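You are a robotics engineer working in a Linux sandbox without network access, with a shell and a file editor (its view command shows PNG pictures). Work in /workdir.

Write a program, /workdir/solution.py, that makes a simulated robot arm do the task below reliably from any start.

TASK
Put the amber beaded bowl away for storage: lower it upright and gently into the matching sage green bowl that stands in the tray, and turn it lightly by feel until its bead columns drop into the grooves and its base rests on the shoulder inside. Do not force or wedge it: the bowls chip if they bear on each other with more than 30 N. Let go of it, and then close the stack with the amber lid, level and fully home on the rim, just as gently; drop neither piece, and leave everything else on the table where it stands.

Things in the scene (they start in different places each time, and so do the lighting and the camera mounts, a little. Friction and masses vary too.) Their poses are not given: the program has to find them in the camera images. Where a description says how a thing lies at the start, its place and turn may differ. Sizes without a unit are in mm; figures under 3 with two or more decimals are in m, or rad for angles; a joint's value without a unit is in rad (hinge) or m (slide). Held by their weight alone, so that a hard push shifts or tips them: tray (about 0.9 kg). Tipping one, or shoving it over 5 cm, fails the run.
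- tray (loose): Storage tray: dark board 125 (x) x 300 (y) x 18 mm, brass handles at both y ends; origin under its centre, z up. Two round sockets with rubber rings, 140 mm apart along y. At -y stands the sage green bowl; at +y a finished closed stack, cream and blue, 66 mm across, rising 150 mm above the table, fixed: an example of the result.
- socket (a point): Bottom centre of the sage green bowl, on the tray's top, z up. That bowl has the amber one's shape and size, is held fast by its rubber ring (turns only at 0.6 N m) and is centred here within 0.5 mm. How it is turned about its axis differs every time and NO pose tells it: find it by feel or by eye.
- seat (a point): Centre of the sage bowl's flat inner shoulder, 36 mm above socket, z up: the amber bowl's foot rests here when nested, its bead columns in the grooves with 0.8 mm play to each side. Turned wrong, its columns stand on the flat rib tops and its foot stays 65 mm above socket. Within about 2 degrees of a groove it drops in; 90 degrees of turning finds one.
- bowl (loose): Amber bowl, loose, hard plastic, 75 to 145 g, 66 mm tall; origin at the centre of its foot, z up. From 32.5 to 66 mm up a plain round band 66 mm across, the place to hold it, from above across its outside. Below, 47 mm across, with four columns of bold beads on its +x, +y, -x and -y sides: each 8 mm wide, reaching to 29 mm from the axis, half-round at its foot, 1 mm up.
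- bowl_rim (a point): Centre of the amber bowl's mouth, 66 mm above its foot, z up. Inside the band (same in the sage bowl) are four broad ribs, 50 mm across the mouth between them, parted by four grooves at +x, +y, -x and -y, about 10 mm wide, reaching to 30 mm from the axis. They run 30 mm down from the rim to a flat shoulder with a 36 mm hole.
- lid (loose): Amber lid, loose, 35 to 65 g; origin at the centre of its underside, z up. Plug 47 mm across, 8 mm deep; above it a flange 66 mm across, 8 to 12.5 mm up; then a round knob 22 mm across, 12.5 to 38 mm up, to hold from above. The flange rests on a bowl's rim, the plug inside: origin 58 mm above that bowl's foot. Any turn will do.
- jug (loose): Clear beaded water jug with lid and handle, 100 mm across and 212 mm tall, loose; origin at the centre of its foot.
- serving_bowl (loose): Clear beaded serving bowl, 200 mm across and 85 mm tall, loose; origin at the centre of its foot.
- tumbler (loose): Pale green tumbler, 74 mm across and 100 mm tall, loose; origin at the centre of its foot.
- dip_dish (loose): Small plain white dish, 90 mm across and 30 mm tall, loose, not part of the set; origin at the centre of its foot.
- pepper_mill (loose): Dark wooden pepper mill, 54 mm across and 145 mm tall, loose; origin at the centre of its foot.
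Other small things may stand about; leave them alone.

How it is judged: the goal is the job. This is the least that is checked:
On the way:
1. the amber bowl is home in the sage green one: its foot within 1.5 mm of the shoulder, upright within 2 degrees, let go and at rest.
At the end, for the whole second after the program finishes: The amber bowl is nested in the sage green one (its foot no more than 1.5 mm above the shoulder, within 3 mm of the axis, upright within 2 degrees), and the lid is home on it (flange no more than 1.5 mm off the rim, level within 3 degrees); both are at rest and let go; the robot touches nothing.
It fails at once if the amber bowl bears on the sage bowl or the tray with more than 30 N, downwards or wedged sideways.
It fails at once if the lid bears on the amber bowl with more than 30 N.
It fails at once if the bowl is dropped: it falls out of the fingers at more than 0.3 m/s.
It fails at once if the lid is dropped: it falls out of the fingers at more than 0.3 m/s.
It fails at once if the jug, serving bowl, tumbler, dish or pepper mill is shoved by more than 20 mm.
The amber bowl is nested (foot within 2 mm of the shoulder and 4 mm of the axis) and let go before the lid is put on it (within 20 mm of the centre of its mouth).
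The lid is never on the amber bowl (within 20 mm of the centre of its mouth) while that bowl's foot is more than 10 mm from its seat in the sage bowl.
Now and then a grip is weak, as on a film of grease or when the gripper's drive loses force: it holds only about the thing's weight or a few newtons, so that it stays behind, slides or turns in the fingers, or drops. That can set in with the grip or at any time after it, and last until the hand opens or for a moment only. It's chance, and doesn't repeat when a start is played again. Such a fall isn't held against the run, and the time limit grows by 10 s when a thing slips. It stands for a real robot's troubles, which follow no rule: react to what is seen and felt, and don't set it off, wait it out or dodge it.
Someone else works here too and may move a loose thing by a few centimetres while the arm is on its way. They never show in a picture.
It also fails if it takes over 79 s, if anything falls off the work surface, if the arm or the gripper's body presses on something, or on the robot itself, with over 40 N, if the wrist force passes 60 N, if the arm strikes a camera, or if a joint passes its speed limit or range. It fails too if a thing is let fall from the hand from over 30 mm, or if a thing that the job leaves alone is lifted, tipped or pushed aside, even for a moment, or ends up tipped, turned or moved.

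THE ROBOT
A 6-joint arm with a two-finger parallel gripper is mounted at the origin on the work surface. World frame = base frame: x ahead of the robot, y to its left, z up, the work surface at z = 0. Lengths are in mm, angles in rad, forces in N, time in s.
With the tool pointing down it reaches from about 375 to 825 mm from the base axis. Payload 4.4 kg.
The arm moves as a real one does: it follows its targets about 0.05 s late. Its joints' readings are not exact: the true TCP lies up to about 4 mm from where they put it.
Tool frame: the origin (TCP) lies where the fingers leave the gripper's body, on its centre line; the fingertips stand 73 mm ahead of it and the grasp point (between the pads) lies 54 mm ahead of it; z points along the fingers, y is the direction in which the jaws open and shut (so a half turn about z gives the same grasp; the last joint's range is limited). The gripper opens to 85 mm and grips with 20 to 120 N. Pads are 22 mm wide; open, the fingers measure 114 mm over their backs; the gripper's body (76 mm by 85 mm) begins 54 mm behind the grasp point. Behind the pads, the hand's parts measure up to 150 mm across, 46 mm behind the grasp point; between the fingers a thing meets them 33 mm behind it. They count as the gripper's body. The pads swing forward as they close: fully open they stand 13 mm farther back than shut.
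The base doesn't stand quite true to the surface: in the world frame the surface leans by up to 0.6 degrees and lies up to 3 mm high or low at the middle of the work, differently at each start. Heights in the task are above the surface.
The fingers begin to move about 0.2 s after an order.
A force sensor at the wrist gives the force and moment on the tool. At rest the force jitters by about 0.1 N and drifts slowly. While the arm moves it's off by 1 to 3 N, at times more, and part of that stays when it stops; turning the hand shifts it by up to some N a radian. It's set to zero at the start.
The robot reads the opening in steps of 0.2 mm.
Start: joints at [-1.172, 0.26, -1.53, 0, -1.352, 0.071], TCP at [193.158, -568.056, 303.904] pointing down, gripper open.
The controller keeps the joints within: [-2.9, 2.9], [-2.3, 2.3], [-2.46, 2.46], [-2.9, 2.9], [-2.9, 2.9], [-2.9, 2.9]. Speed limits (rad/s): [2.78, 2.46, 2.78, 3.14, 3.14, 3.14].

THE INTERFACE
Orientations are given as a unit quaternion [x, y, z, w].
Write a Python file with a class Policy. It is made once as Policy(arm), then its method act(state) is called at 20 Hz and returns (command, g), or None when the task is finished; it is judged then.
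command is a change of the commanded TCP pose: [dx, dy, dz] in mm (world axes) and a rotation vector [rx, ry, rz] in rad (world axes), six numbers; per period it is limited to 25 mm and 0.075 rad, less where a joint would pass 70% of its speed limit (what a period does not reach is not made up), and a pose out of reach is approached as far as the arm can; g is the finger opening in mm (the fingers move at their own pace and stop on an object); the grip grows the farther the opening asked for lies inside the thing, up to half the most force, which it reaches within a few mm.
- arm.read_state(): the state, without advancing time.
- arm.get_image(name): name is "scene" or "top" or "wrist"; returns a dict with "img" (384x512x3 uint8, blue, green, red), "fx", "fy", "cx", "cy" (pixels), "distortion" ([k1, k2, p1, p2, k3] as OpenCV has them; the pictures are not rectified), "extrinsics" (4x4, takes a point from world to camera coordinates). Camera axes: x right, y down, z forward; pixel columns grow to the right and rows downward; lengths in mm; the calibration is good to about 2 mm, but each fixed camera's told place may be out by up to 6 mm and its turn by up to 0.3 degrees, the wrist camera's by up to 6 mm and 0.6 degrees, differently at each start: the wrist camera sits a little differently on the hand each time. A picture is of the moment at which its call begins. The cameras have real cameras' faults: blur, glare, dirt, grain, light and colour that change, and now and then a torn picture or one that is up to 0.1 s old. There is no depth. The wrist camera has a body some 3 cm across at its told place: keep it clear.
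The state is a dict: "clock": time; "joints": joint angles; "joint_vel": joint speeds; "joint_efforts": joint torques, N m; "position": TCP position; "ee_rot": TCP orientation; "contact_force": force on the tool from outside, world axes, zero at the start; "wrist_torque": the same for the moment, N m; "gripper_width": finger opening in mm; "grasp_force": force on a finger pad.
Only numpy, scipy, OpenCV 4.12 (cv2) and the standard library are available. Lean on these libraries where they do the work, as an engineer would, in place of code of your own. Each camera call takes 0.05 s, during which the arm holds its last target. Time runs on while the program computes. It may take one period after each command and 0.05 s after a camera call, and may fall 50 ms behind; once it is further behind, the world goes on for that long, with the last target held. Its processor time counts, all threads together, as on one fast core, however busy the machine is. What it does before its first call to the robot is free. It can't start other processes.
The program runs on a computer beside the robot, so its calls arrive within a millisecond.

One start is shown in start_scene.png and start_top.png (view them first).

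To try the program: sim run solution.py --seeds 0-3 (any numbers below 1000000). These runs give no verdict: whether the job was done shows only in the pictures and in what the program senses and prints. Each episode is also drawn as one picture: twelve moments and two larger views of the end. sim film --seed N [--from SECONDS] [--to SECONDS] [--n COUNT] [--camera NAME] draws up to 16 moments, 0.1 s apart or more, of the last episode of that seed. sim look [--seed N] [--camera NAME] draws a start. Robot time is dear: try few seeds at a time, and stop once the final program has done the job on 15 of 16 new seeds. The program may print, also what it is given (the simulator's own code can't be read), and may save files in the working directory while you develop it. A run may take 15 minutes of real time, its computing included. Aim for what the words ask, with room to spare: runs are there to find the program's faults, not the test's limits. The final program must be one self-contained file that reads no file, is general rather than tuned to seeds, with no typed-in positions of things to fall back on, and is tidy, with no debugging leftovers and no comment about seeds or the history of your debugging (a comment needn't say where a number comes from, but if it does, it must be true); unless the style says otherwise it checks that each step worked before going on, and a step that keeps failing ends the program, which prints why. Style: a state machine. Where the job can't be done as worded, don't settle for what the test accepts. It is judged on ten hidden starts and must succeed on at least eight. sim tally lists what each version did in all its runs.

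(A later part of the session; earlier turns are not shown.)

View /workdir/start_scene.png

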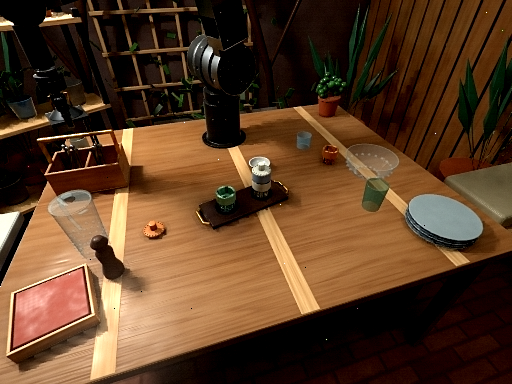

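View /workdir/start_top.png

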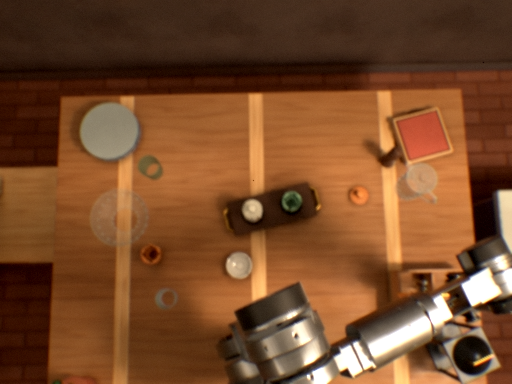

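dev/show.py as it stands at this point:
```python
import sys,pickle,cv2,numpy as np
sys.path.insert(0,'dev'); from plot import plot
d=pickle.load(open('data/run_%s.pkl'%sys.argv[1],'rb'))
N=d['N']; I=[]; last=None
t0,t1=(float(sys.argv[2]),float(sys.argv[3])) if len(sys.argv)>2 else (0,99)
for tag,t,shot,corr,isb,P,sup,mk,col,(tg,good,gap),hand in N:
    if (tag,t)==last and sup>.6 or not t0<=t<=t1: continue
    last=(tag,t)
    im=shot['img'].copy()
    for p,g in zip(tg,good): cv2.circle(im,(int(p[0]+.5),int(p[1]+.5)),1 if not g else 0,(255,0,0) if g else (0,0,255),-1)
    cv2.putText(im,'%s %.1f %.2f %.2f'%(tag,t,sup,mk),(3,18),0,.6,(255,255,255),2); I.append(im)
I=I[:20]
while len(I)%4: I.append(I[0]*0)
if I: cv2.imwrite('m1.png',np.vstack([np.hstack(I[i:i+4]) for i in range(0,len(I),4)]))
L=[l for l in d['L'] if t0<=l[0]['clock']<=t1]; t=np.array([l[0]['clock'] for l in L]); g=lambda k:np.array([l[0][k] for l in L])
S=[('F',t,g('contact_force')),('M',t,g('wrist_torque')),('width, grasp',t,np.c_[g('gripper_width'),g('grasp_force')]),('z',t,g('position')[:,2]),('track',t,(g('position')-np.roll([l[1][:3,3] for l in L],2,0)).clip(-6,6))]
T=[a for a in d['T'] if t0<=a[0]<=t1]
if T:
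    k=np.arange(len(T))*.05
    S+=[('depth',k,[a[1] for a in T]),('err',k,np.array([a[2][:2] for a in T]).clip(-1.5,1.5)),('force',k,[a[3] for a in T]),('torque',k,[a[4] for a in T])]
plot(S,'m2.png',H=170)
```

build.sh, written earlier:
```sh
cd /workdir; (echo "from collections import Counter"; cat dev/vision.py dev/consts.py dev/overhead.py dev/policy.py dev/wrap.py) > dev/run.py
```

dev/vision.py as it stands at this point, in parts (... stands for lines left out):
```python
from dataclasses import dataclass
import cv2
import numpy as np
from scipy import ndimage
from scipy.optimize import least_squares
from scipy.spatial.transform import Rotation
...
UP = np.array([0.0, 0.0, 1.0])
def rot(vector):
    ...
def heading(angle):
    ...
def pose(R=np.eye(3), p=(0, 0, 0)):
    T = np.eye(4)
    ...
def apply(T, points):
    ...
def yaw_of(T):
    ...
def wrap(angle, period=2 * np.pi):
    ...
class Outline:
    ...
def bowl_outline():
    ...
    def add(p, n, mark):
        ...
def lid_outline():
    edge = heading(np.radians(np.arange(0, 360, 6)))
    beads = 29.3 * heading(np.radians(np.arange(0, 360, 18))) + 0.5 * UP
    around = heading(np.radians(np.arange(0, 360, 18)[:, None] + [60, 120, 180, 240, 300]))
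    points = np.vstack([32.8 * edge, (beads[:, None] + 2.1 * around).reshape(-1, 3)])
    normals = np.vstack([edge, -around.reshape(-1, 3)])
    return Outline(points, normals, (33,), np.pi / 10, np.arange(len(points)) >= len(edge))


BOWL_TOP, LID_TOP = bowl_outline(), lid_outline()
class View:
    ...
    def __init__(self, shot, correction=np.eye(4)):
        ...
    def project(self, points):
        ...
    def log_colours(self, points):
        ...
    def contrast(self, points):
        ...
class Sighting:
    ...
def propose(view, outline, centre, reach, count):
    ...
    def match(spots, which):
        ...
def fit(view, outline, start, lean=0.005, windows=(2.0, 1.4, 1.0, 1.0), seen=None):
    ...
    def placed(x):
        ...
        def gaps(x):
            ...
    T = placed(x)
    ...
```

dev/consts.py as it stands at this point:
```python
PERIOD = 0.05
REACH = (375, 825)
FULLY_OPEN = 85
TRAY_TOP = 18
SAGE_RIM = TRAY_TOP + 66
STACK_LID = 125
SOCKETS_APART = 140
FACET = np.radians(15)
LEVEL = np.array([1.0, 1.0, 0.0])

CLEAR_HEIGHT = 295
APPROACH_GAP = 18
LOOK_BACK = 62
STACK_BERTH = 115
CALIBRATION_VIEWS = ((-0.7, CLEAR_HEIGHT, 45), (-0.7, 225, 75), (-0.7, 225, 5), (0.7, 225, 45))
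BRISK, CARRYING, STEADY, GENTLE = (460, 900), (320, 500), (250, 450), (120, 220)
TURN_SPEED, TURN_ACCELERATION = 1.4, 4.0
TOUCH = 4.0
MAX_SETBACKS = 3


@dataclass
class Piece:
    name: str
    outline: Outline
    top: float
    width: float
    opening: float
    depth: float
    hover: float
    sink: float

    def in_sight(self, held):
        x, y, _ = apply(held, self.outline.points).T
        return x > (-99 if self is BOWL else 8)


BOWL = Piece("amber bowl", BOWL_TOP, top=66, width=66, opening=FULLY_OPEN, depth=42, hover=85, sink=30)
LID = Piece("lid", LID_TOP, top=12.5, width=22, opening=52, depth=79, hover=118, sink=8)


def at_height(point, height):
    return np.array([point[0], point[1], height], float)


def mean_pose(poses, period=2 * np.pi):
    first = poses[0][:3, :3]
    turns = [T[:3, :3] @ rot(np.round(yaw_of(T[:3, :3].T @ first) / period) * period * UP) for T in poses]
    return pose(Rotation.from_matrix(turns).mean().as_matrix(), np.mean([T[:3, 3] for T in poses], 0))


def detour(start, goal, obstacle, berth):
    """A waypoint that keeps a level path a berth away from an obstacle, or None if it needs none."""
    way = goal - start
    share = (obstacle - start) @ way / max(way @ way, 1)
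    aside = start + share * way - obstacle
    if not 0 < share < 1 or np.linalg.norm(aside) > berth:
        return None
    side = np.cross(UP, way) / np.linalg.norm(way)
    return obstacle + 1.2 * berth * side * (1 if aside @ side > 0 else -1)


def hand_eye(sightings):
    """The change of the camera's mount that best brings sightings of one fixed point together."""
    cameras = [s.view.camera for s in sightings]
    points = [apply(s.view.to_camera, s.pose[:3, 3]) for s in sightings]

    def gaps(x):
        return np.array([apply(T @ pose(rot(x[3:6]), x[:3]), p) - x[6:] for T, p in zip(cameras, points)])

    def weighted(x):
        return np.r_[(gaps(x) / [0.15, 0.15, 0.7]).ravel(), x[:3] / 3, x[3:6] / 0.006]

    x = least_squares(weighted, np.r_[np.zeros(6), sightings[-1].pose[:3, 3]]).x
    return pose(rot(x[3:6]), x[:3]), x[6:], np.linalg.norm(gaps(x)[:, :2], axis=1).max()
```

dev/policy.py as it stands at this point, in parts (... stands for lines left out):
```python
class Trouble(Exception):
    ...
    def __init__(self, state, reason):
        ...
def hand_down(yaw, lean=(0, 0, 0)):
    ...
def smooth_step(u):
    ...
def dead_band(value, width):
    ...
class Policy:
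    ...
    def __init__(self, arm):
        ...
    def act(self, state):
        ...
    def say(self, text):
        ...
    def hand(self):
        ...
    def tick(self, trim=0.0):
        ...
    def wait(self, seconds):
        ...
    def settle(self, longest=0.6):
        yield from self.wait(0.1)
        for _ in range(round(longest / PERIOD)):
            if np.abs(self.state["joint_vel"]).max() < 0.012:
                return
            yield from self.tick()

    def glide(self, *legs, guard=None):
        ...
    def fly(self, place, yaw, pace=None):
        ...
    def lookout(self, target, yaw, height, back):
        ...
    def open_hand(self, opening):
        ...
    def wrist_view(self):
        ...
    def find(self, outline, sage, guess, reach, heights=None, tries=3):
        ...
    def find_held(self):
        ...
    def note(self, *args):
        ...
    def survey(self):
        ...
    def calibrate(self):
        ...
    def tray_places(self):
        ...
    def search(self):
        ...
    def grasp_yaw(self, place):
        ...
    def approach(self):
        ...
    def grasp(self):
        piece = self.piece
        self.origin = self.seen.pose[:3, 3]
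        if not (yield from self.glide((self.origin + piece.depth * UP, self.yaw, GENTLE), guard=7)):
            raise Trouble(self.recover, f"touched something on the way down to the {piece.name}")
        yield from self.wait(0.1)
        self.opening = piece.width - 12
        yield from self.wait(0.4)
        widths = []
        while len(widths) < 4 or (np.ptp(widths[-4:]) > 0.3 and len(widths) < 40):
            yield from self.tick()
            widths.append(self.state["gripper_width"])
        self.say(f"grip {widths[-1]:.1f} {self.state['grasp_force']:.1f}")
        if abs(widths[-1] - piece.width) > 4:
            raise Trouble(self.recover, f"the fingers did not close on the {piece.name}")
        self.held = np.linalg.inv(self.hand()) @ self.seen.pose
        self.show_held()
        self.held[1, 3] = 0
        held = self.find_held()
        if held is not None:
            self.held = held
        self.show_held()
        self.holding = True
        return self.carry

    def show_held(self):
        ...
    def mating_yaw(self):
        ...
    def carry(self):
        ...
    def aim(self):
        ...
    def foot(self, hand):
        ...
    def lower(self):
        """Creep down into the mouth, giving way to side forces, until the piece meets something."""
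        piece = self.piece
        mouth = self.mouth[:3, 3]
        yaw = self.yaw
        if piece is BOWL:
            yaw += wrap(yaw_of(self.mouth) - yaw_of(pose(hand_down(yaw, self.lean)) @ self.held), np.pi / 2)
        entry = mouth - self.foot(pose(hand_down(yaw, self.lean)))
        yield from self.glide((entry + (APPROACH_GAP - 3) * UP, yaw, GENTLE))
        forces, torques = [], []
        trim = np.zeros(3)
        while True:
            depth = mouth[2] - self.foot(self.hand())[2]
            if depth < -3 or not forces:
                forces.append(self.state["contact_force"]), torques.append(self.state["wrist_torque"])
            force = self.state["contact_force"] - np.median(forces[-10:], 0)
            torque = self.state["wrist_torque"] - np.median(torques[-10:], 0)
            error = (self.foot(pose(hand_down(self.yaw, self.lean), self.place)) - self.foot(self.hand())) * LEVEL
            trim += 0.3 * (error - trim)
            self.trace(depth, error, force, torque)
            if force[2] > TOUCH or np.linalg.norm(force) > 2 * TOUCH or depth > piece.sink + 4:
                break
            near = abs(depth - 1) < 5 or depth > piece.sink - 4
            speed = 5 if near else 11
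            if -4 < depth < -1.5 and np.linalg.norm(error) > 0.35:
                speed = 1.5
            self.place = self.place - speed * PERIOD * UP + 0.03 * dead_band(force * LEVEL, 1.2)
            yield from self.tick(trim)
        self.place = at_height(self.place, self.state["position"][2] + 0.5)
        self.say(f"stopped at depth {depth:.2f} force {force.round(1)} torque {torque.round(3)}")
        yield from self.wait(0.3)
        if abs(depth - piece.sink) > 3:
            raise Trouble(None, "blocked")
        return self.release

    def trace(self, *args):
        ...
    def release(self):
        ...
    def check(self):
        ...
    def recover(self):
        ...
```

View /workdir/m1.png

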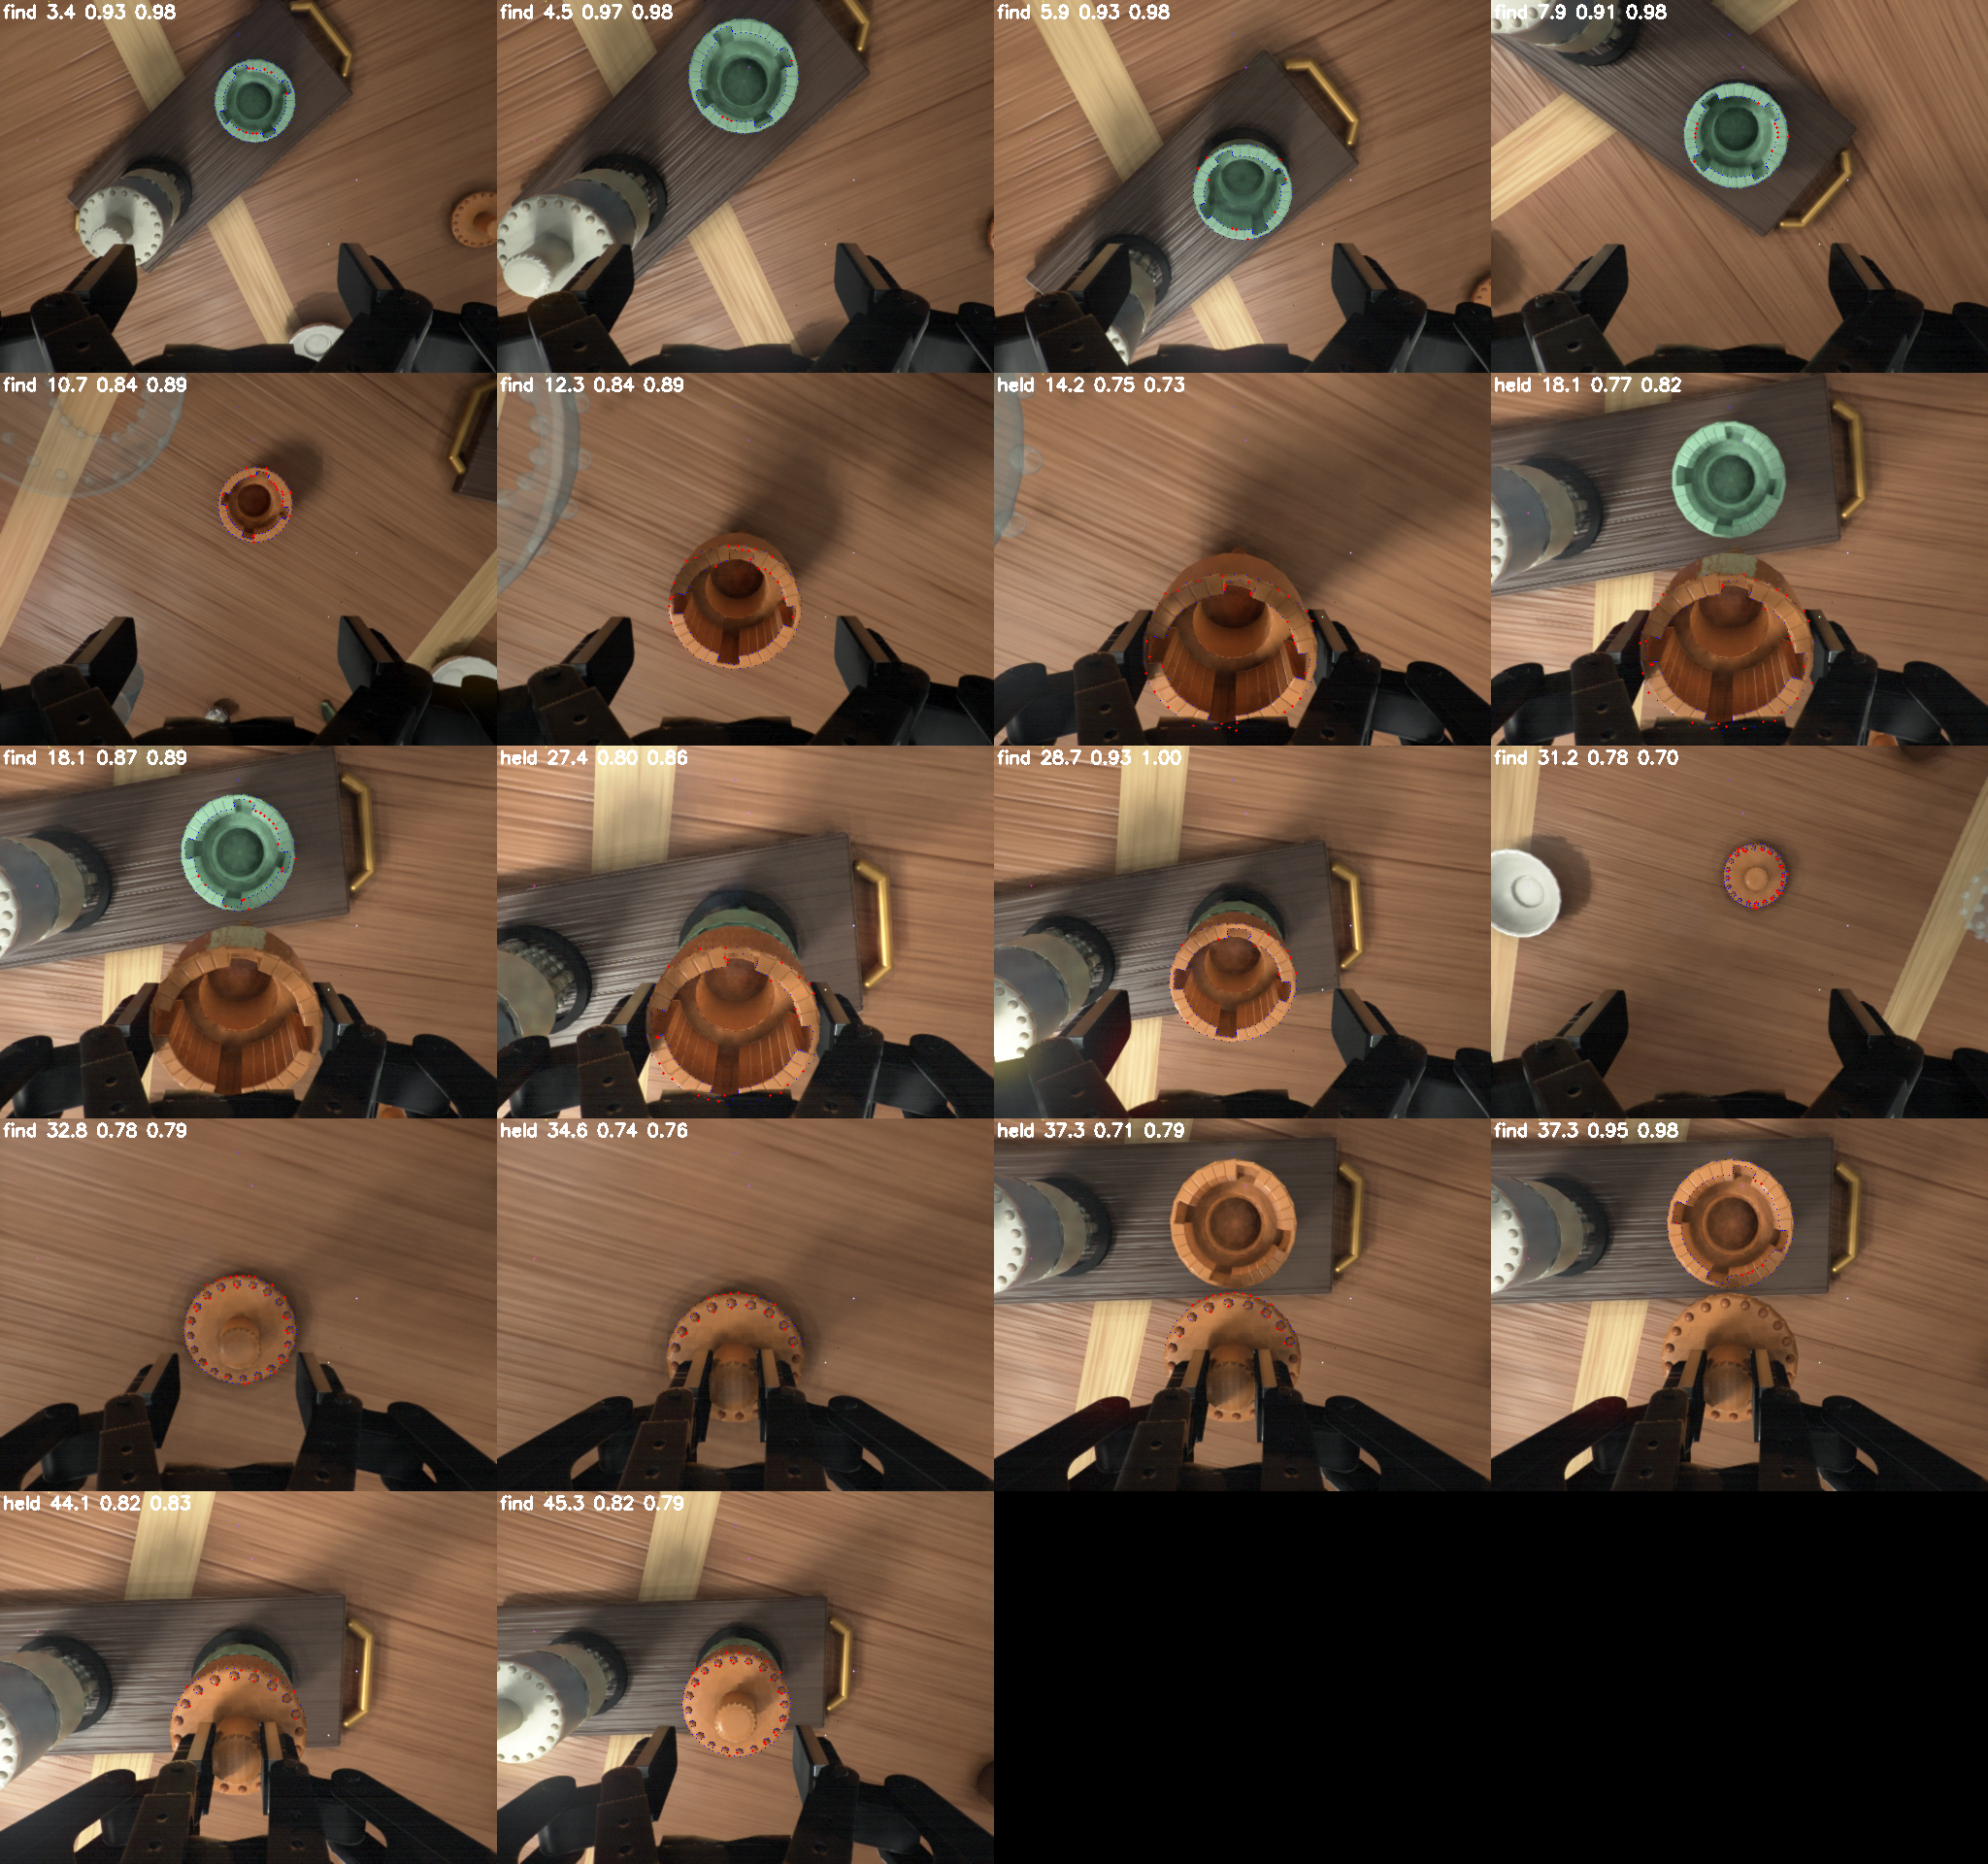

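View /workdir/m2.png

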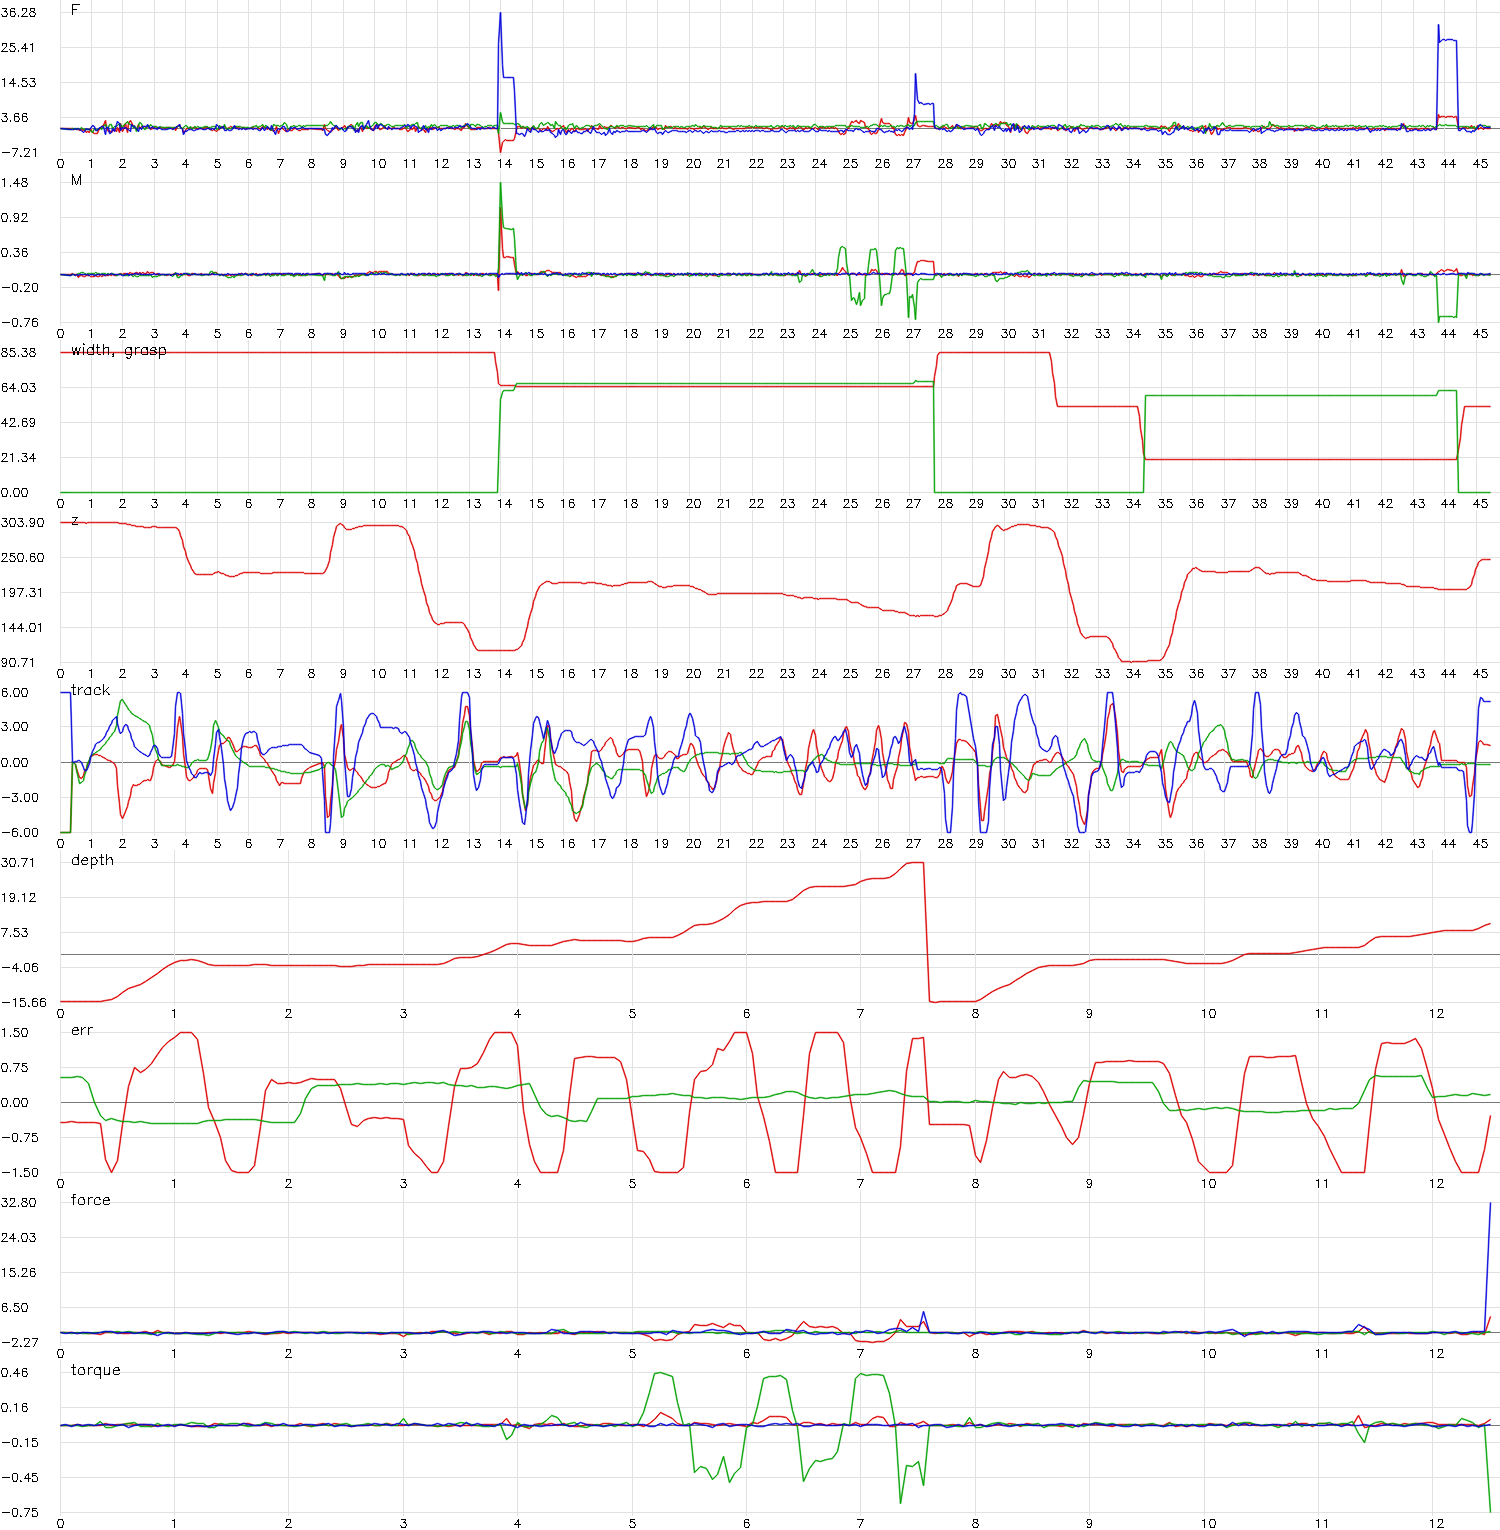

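```bash
cd /workdir; cat > dev/t5.py <<'E'
import sys,pickle,time; sys.path.insert(0,'dev')
from vision import *
np.set_printoptions(precision=2,suppress=True,linewidth=170)
d=pickle.load(open('data/run_0.pkl','rb'))
O=[];last=None
for tag,t,shot,corr,isb,P,sup,mk,col,dbg,hand in d['N']:
    if t<12 or last==(tag,t) or (isb and not(tag=='held' and t>18)) or 31<t<32: continue
    last=(tag,t)
    v=View(shot,corr); X,Y=np.mgrid[-36:36:.12,-36:36:.12]
    R=(np.exp(v.log_colours(apply(P,np.dstack([X,Y,0*X]))))-12).clip(0,255).astype(np.uint8).copy()
    for p in (BOWL_TOP if isb else LID_TOP).points: cv2.circle(R,(int(300+p[1]/.12+.5),int(300+p[0]/.12+.5)),1,(255,0,0),-1)
    O.append(R)
O=O[:2]+O[-4:]
cv2.imwrite('m1.png',np.vstack([np.hstack(O[:3]),np.hstack(O[3:6])]))
for l in d['L']:
    s=l[0]
    if 13.6<s['clock']<14.6 or 26.8<s['clock']<27.3 or 43.5<s['clock']<44.0 : print(round(s['clock'],2),s['position'],l[1][:3,3],s['contact_force'],s['gripper_width'],round(s['grasp_force'],1),l[2])
E
python3 dev/t5.py
```

View /workdir/m1.png

```text
13.65 [469.46 303.52 108.1 ] [469.39 303.92 108.29] [0.27 0.95 0.21] 85.008 0.0 54
13.7 [469.47 303.52 108.1 ] [469.39 303.92 108.29] [0.08 0.89 0.04] 85.008 0.0 54
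13.75 [469.46 303.53 108.1 ] [469.39 303.92 108.29] [0.1  0.86 0.26] 85.008 0.0 54
13.8 [469.47 303.52 108.1 ] [469.39 303.92 108.29] [0.15 0.99 0.25] 85.008 0.0 54
13.85 [469.46 303.52 108.09] [469.39 303.92 108.29] [0.1  0.92 0.05] 79.488 0.0 54
13.9 [469.46 303.51 108.09] [469.39 303.92 108.29] [0.15 1.02 0.17] 72.864 0.0 54
13.95 [469.48 303.51 108.13] [469.39 303.92 108.29] [-1.01 -1.48 26.35] 65.872 19.4 54
14.0 [469.8  303.49 108.5 ] [469.39 303.92 108.29] [-7.21  5.05 36.28] 64.952 56.6 54
14.05 [469.81 303.5  108.64] [469.39 303.92 108.29] [-4.4   2.29 20.06] 64.768 60.8 54
14.1 [469.83 303.51 108.68] [469.39 303.92 108.29] [-3.81  1.8  15.97] 64.768 61.9 54
14.15 [469.82 303.49 108.67] [469.39 303.92 108.29] [-3.46  1.61 15.78] 64.768 61.9 54
14.2 [469.82 303.5  108.66] [469.39 303.92 108.37] [-3.49  1.73 15.79] 64.768 61.9 54
14.35 [469.84 303.5  108.68] [469.39 303.92 108.88] [-3.49  1.56 15.89] 64.768 61.9 54
14.4 [469.82 303.5  108.67] [469.39 303.92 110.15] [-3.53  1.7  15.9 ] 64.768 61.9 54
14.45 [469.85 303.51 108.72] [469.39 303.92 112.39] [-3.04  1.23 11.5 ] 64.768 63.0 54
14.5 [469.94 303.57 109.04] [469.39 303.92 115.72] [-0.24  1.26 -1.54] 64.584 66.1 54
14.55 [470.19 303.76 110.08] [469.39 303.92 120.16] [ 0.68  1.7  -1.35] 64.584 66.1 54
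26.85 [712.37 -63.94 165.85] [708.04 -63.57 161.73] [-1.27  0.64  0.07] 64.584 66.2 54
26.9 [711.78 -63.92 164.65] [707.94 -63.56 161.48] [0.17 1.03 0.31] 64.584 66.2 54
26.95 [710.56 -63.88 162.99] [708.36 -63.56 161.23] [3.61 1.26 0.48] 64.584 66.3 54
27.0 [709.29 -63.84 161.53] [709.11 -63.58 160.98] [ 1.84  0.73 -0.29] 64.584 66.2 54
27.05 [708.71 -63.82 160.95] [709.85 -63.6  160.73] [1.75 0.9  0.54] 64.584 66.2 54
27.1 [708.72 -63.83 160.95] [710.37 -63.61 160.48] [ 1.76  0.74 -0.31] 64.584 66.2 54
27.15 [708.72 -63.83 160.87] [710.2  -63.76 161.37] [2.92 0.9  4.73] 64.584 66.6 54
27.2 [708.76 -63.83 160.66] [710.2  -63.76 161.37] [ 4.25  2.05 17.24] 64.584 67.9 54
27.25 [708.9  -63.82 160.76] [710.2  -63.76 161.37] [1.02 2.28 9.01] 64.584 67.3 54
43.54 [710.98 -64.04 203.83] [708.81 -63.64 202.47] [-0.38  0.91 -0.51] 19.688000000000002 58.7 10
43.59 [711.18 -64.03 203.81] [708.52 -63.65 202.22] [-0.19  0.68 -0.29] 19.688000000000002 58.7 10
43.64 [711.4  -64.07 203.8 ] [708.22 -63.65 201.97] [0.26 0.75 0.05] 19.688000000000002 58.7 10
43.69 [711.19 -64.04 203.27] [708.08 -63.65 201.72] [ 0.18  0.3  -0.13] 19.688000000000002 58.7 10
43.74 [710.43 -64.03 202.23] [708.25 -63.66 201.47] [-0.22  0.83 -0.13] 19.688000000000002 58.7 10
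43.79 [709.79 -64.04 201.39] [709.66 -63.82 201.89] [ 4.29  1.01 32.37] 19.688000000000002 61.6 10
43.84 [709.79 -64.02 201.41] [709.66 -63.82 201.89] [ 3.55  1.28 26.77] 19.688000000000002 61.7 10
43.89 [709.79 -64.02 201.41] [709.66 -63.82 201.89] [ 3.84  0.89 27.46] 19.688000000000002 61.7 10
43.94 [709.79 -64.03 201.41] [709.66 -63.82 201.89] [ 3.67  1.03 27.68] 19.688000000000002 61.7 10
43.99 [709.8  -64.03 201.42] [709.66 -63.82 201.89] [ 3.69  1.1  27.64] 19.688000000000002 61.7 10
```

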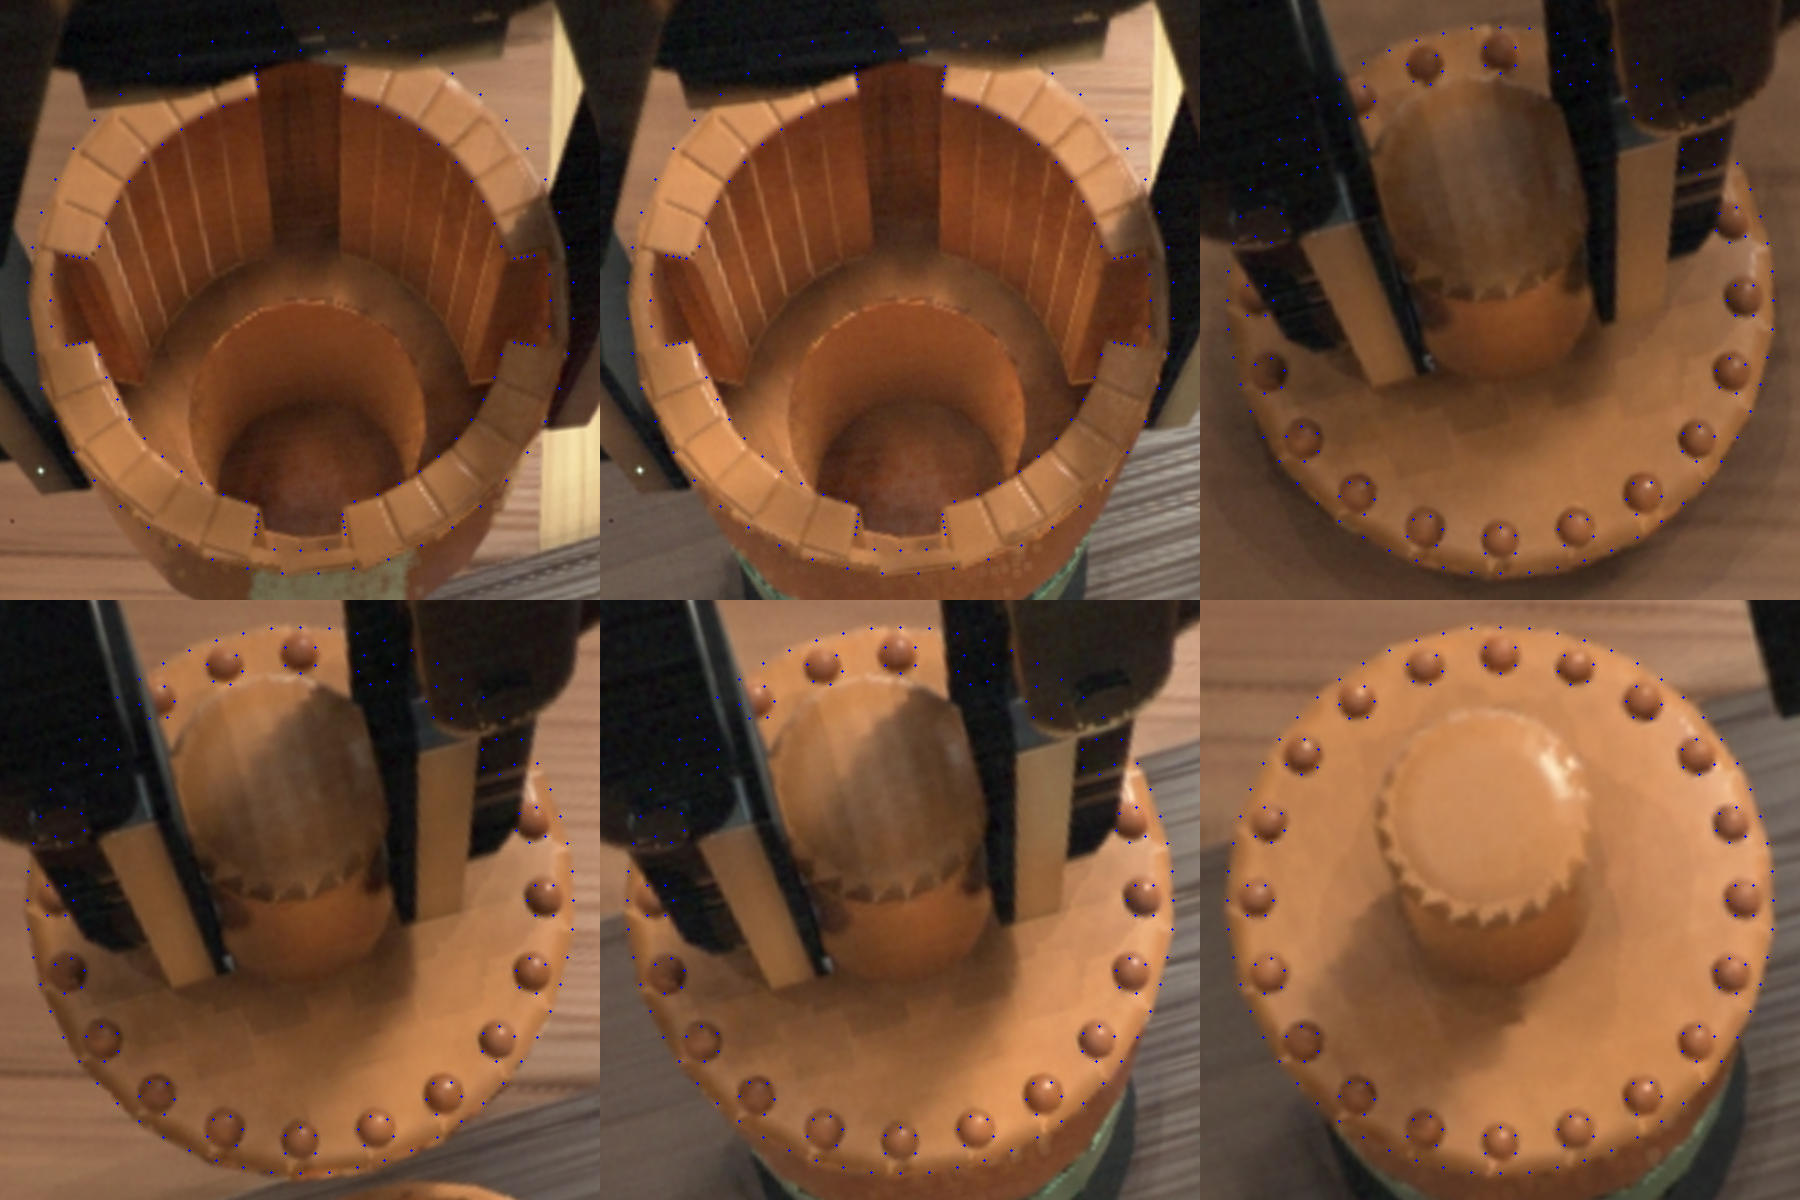

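```bash
cd /workdir; python3 - <<'E'
s=open('dev/vision.py').read()
s=s.replace("beads = 29.3 *","beads = 29.0 *").replace("[32.8 * edge, (beads","[32.7 * edge - 1.2 * UP, (beads")
open('dev/vision.py','w').write(s)
s=open('dev/consts.py').read()
s=s.replace("        return x > (-99 if self is BOWL else 8)","        return x > -26 if self is BOWL else (x > 8) | ((x < -24) & (np.abs(y) < 8))")
s=s.replace("APPROACH_GAP = 18","APPROACH_GAP = 30")
open('dev/consts.py','w').write(s)
s=open('dev/policy.py').read()
a=s.index("        yield from self.glide((entry + (APPROACH"); b=s.index("        self.place = at_height(self.place, self.state[\"position\"][2] + 0.5)")
s=s[:a]+'''        forces, torques = [], []
        aside, turned = (self.place - entry) * LEVEL, self.yaw - yaw
        sunk, t, speed = entry[2] - self.place[2], 0.0, 12
        give = np.zeros(3)
        while True:
            depth = mouth[2] - self.foot(self.hand())[2]
            if depth < -2 or not forces:
                forces.append(self.state["contact_force"]), torques.append(self.state["wrist_torque"])
            force = self.state["contact_force"] - np.median(forces[-10:], 0)
            torque = self.state["wrist_torque"] - np.median(torques[-10:], 0)
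            error = (self.foot(pose(hand_down(self.yaw, self.lean), self.place)) - self.foot(self.hand())) * LEVEL
            self.trace(depth, error, force, torque)
            if force[2] > TOUCH or np.linalg.norm(force) > 2 * TOUCH or depth > piece.sink + 4:
                break
            free = -2 - sunk if sunk < 0 else min(sunk - 3, piece.sink - 3 - sunk)
            speed = min(np.sqrt(3.5 ** 2 + 2 * 8 * max(free, 0)), 13)
            t += PERIOD
            sunk += speed * PERIOD
            left = 1 - smooth_step(t / 1.4)
            self.place, self.yaw = entry + left * aside - sunk * UP, yaw + left * turned
            yield from self.tick()
'''+s[b:]
s=s.replace('''        yield from self.wait(0.1)
        self.opening = piece.width - 12
        yield from self.wait(0.4)
''','''        for self.opening in np.arange(piece.width + 3, piece.width - 6, -0.25):
            yield from self.tick()
''')
open('dev/policy.py','w').write(s)
E
sh dev/build.sh; sim run dev/run.py --seeds 2; python3 dev/show.py 1; python3 -c "
import pickle,numpy as np
np.set_printoptions(precision=2,suppress=True)
for l in pickle.load(open('data/run_1.pkl','rb'))['L']:
    s=l[0]
    if l[3]=='grasp' and l[2] not in (85,52): print(round(s['clock'],2),l[2],round(s['gripper_width'],1),round(s['grasp_force'],1),s['contact_force'])
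"
```

View /workdir/m2.png

```text
seed 2: ran (48.12 s, 0.47 s of it while the program computed)
  peaks (forces smoothed over 0.04 s; joint_speed as a share of its limit): {'wrist_N': 25.99, 'joint_speed': 0.69}; upsets: ['bowl was moved 19 mm at 11.1 s']
  printed:
      7.6 s  cal [-0.52 -4.84 -1.15] [-0.17 -0.27 -0.05] [591.9 -50.7  82.5] misfit 0.20
     15.8 s  grip 65.0 60.4
     15.8 s  held [-0.39 -0.11 42.36] tilt [-0.08 -0.12] yaw -142.70
     15.8 s  held [-0.32 -0.08 42.16] tilt [0.28 0.29] yaw -142.48
     19.5 s  held [-0.23 -0.15 42.14] tilt [0.47 0.42] yaw -142.34
     19.5 s  mouth was [591.93 -50.7   82.46] -7.84
     19.5 s  mouth now [591.93 -50.61  82.56] -7.85
     27.8 s  stopped at depth 30.70 force [-1.2  0.7  8.6] torque [ 0.065  0.287 -0.011]
     28.1 s  held [-0.35 -0.15 42.25] tilt [0.38 0.39] yaw -142.44
     29.3 s  check [-0.04 -0.89 -0.62] 0.16
     36.5 s  grip 19.7 58.6
     36.5 s  held [-0.46 -0.41 79.92] tilt [0.27 0.17] yaw -22.47
     36.5 s  held [-0.22 -0.17 80.71] tilt [0.34 0.56] yaw -22.53
     39.3 s  held [-0.22 -0.2  80.62] tilt [0.69 0.69] yaw -22.49
     39.3 s  mouth was [591.89 -51.5  117.94] -7.69
     39.3 s  mouth now [591.82 -51.39 118.72] -7.78
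     45.2 s  stopped at depth 8.59 force [-0.5  0.3  6.5] torque [ 0.202  0.105 -0.007]
     45.5 s  held [-0.48 -0.28 80.59] tilt [1.05 0.63] yaw -22.49
     46.7 s  check [ 0.17 -0.52 -0.02] 14.42
    dump 1 survey@0.0 calibrate@0.3 search@7.6 approach@10.5 grasp@12.7 carry@15.8 aim@19.5 lower@19.8 release@28.1 check@29.3 search@29.4 approach@31.8 grasp@33.4 carry@36.5 aim@39.3 lower@39.5 release@45.5 check@46.7
seed 2 drawn, picture: /workdir/pics/film_6_2.png
1 run
13.82 69.0 85.0 0.0 [ 0.21 -0.14  0.27]
13.87 68.75 85.0 0.0 [ 0.28 -0.01 -0.01]
13.92 68.5 85.0 0.0 [0.23 0.1  0.01]
13.97 68.25 85.0 0.0 [ 0.13 -0.02  0.28]
14.02 68.0 85.0 0.0 [ 0.05 -0.23  0.  ]
14.07 67.75 79.5 0.0 [ 0.23 -0.08  0.06]
14.12 67.5 72.9 0.0 [ 0.11  0.03 -0.15]
14.17 67.25 68.6 0.0 [ 0.16 -0.08  0.02]
14.22 67.0 68.3 0.0 [ 0.15  0.02 -0.08]
14.27 66.75 68.1 0.0 [0.03 0.12 0.08]
14.32 66.5 67.7 0.0 [0.16 0.17 0.17]
14.37 66.25 67.5 0.0 [ 0.14  0.14 -0.18]
14.42 66.0 67.3 0.2 [0.64 0.22 0.25]
14.47 65.75 67.0 0.3 [0.47 0.34 0.72]
14.52 65.5 66.8 0.5 [0.44 0.17 0.84]
14.57 65.25 66.6 2.8 [0.32 0.04 5.05]
14.62 65.0 66.4 6.5 [-0.81 -0.31 10.53]
14.67 64.75 66.2 10.8 [-1.56 -0.78 16.04]
14.72 64.5 66.1 15.6 [-2.72 -1.73 21.42]
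14.77 64.25 65.9 20.6 [-7.14  0.55 23.  ]
14.82 64.0 65.7 26.2 [-5.17 -0.37 17.45]
14.87 63.75 65.7 32.1 [-4.48 -1.1  14.27]
14.92 63.5 65.5 38.0 [-4.38 -1.42 15.9 ]
14.97 63.25 65.3 43.9 [-5.56 -2.05 20.59]
15.02 63.0 65.1 49.8 [-6.76 -2.79 23.53]
15.07 62.75 65.1 56.0 [-6.53 -3.03 24.06]
15.12 62.5 65.0 60.2 [-6.17 -3.09 22.48]
15.17 62.25 65.0 60.4 [-6.08 -3.09 21.55]
15.22 62.0 65.0 60.4 [-5.99 -3.37 21.66]
15.27 61.75 65.0 60.4 [-6.01 -3.23 21.6 ]
15.32 61.5 65.0 60.4 [-6.07 -3.2  21.59]
15.37 61.25 65.0 60.4 [-6.03 -3.16 21.68]
15.42 61.0 65.0 60.4 [-6.08 -3.23 21.5 ]
15.47 60.75 65.0 60.4 [-6.02 -3.21 21.67]
15.52 60.5 65.0 60.4 [-6.12 -3.35 21.78]
15.57 60.25 65.0 60.4 [-6.04 -2.89 21.63]
15.62 60.25 65.0 60.4 [-6.09 -3.02 21.66]
15.67 60.25 65.0 60.4 [-5.84 -3.07 21.71]
15.72 60.25 65.0 60.4 [-5.97 -3.37 21.66]
15.77 60.25 65.0 60.4 [-6.01 -3.   21.74]
34.52 25.0 52.1 0.0 [0.24 0.08 0.01]
34.57 24.75 52.1 0.0 [-0.03  0.25 -0.02]
34.62 24.5 52.1 0.0 [-0.12  0.23  0.07]
34.67 24.25 52.1 0.0 [0.04 0.21 0.04]
34.72 24.0 52.1 0.0 [-0.04  0.13  0.03]
34.77 23.75 46.2 0.0 [ 0.05  0.29 -0.26]
34.82 23.5 38.8 0.0 [ 0.    0.06 -0.14]
34.87 23.25 31.3 0.0 [ 0.01  0.17 -0.04]
34.92 23.0 24.8 0.0 [-0.05  0.22 -0.04]
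34.97 22.75 24.1 0.0 [-0.01  0.18  0.06]
35.02 22.5 23.7 0.0 [-0.21  0.13 -0.07]
35.07 22.25 23.6 0.0 [0.01 0.2  0.05]
35.12 22.0 23.2 0.0 [-0.31  0.1  -0.02]
35.17 21.75 23.0 0.0 [-0.11  0.27 -0.19]
35.22 21.5 22.8 0.0 [ 0.24 -0.18  0.19]
35.27 21.25 22.4 0.0 [ 0.13 -0.03  0.22]
35.32 21.0 22.3 0.0 [0.15 0.07 0.09]
35.37 20.75 22.1 0.2 [-0.15  0.2  -0.41]
35.42 20.5 21.9 2.8 [-0.25  0.22 -0.58]
35.47 20.25 21.7 6.4 [-0.08  0.08 -0.66]
35.52 20.0 21.5 10.2 [-0.03  0.01 -0.45]
35.57 19.75 21.3 14.2 [-0.22  0.11 -0.65]
35.62 19.5 21.2 18.3 [ 0.13  0.04 -0.72]
35.67 19.25 21.0 22.6 [ 0.1   0.01 -0.53]
35.72 19.0 20.8 26.9 [ 0.08  0.11 -0.81]
35.77 18.75 20.6 31.3 [ 0.07  0.14 -0.72]
35.82 18.5 20.4 35.7 [-0.11  0.17 -0.55]
35.87 18.25 20.4 40.2 [ 0.25  0.2  -0.6 ]
35.92 18.0 20.2 44.7 [-0.01  0.29 -0.63]
35.97 17.75 20.1 49.3 [ 0.01  0.19 -0.27]
36.02 17.5 19.9 53.9 [-0.06  0.09  0.26]
36.07 17.25 19.7 58.6 [-0.52 -0.26  1.3 ]
36.12 17.0 19.7 58.6 [-0.17 -0.12  1.36]
36.17 16.75 19.7 58.6 [-0.15 -0.31  1.09]
36.22 16.5 19.7 58.6 [-0.1  -0.24  1.04]
36.27 16.25 19.7 58.6 [-0.24 -0.35  1.28]
36.32 16.25 19.7 58.6 [-0.16 -0.18  1.16]
36.37 16.25 19.7 58.6 [-0.07 -0.05  1.07]
36.42 16.25 19.7 58.6 [-0.22 -0.37  1.41]
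36.47 16.25 19.7 58.6 [-0.22 -0.15  1.21]
```

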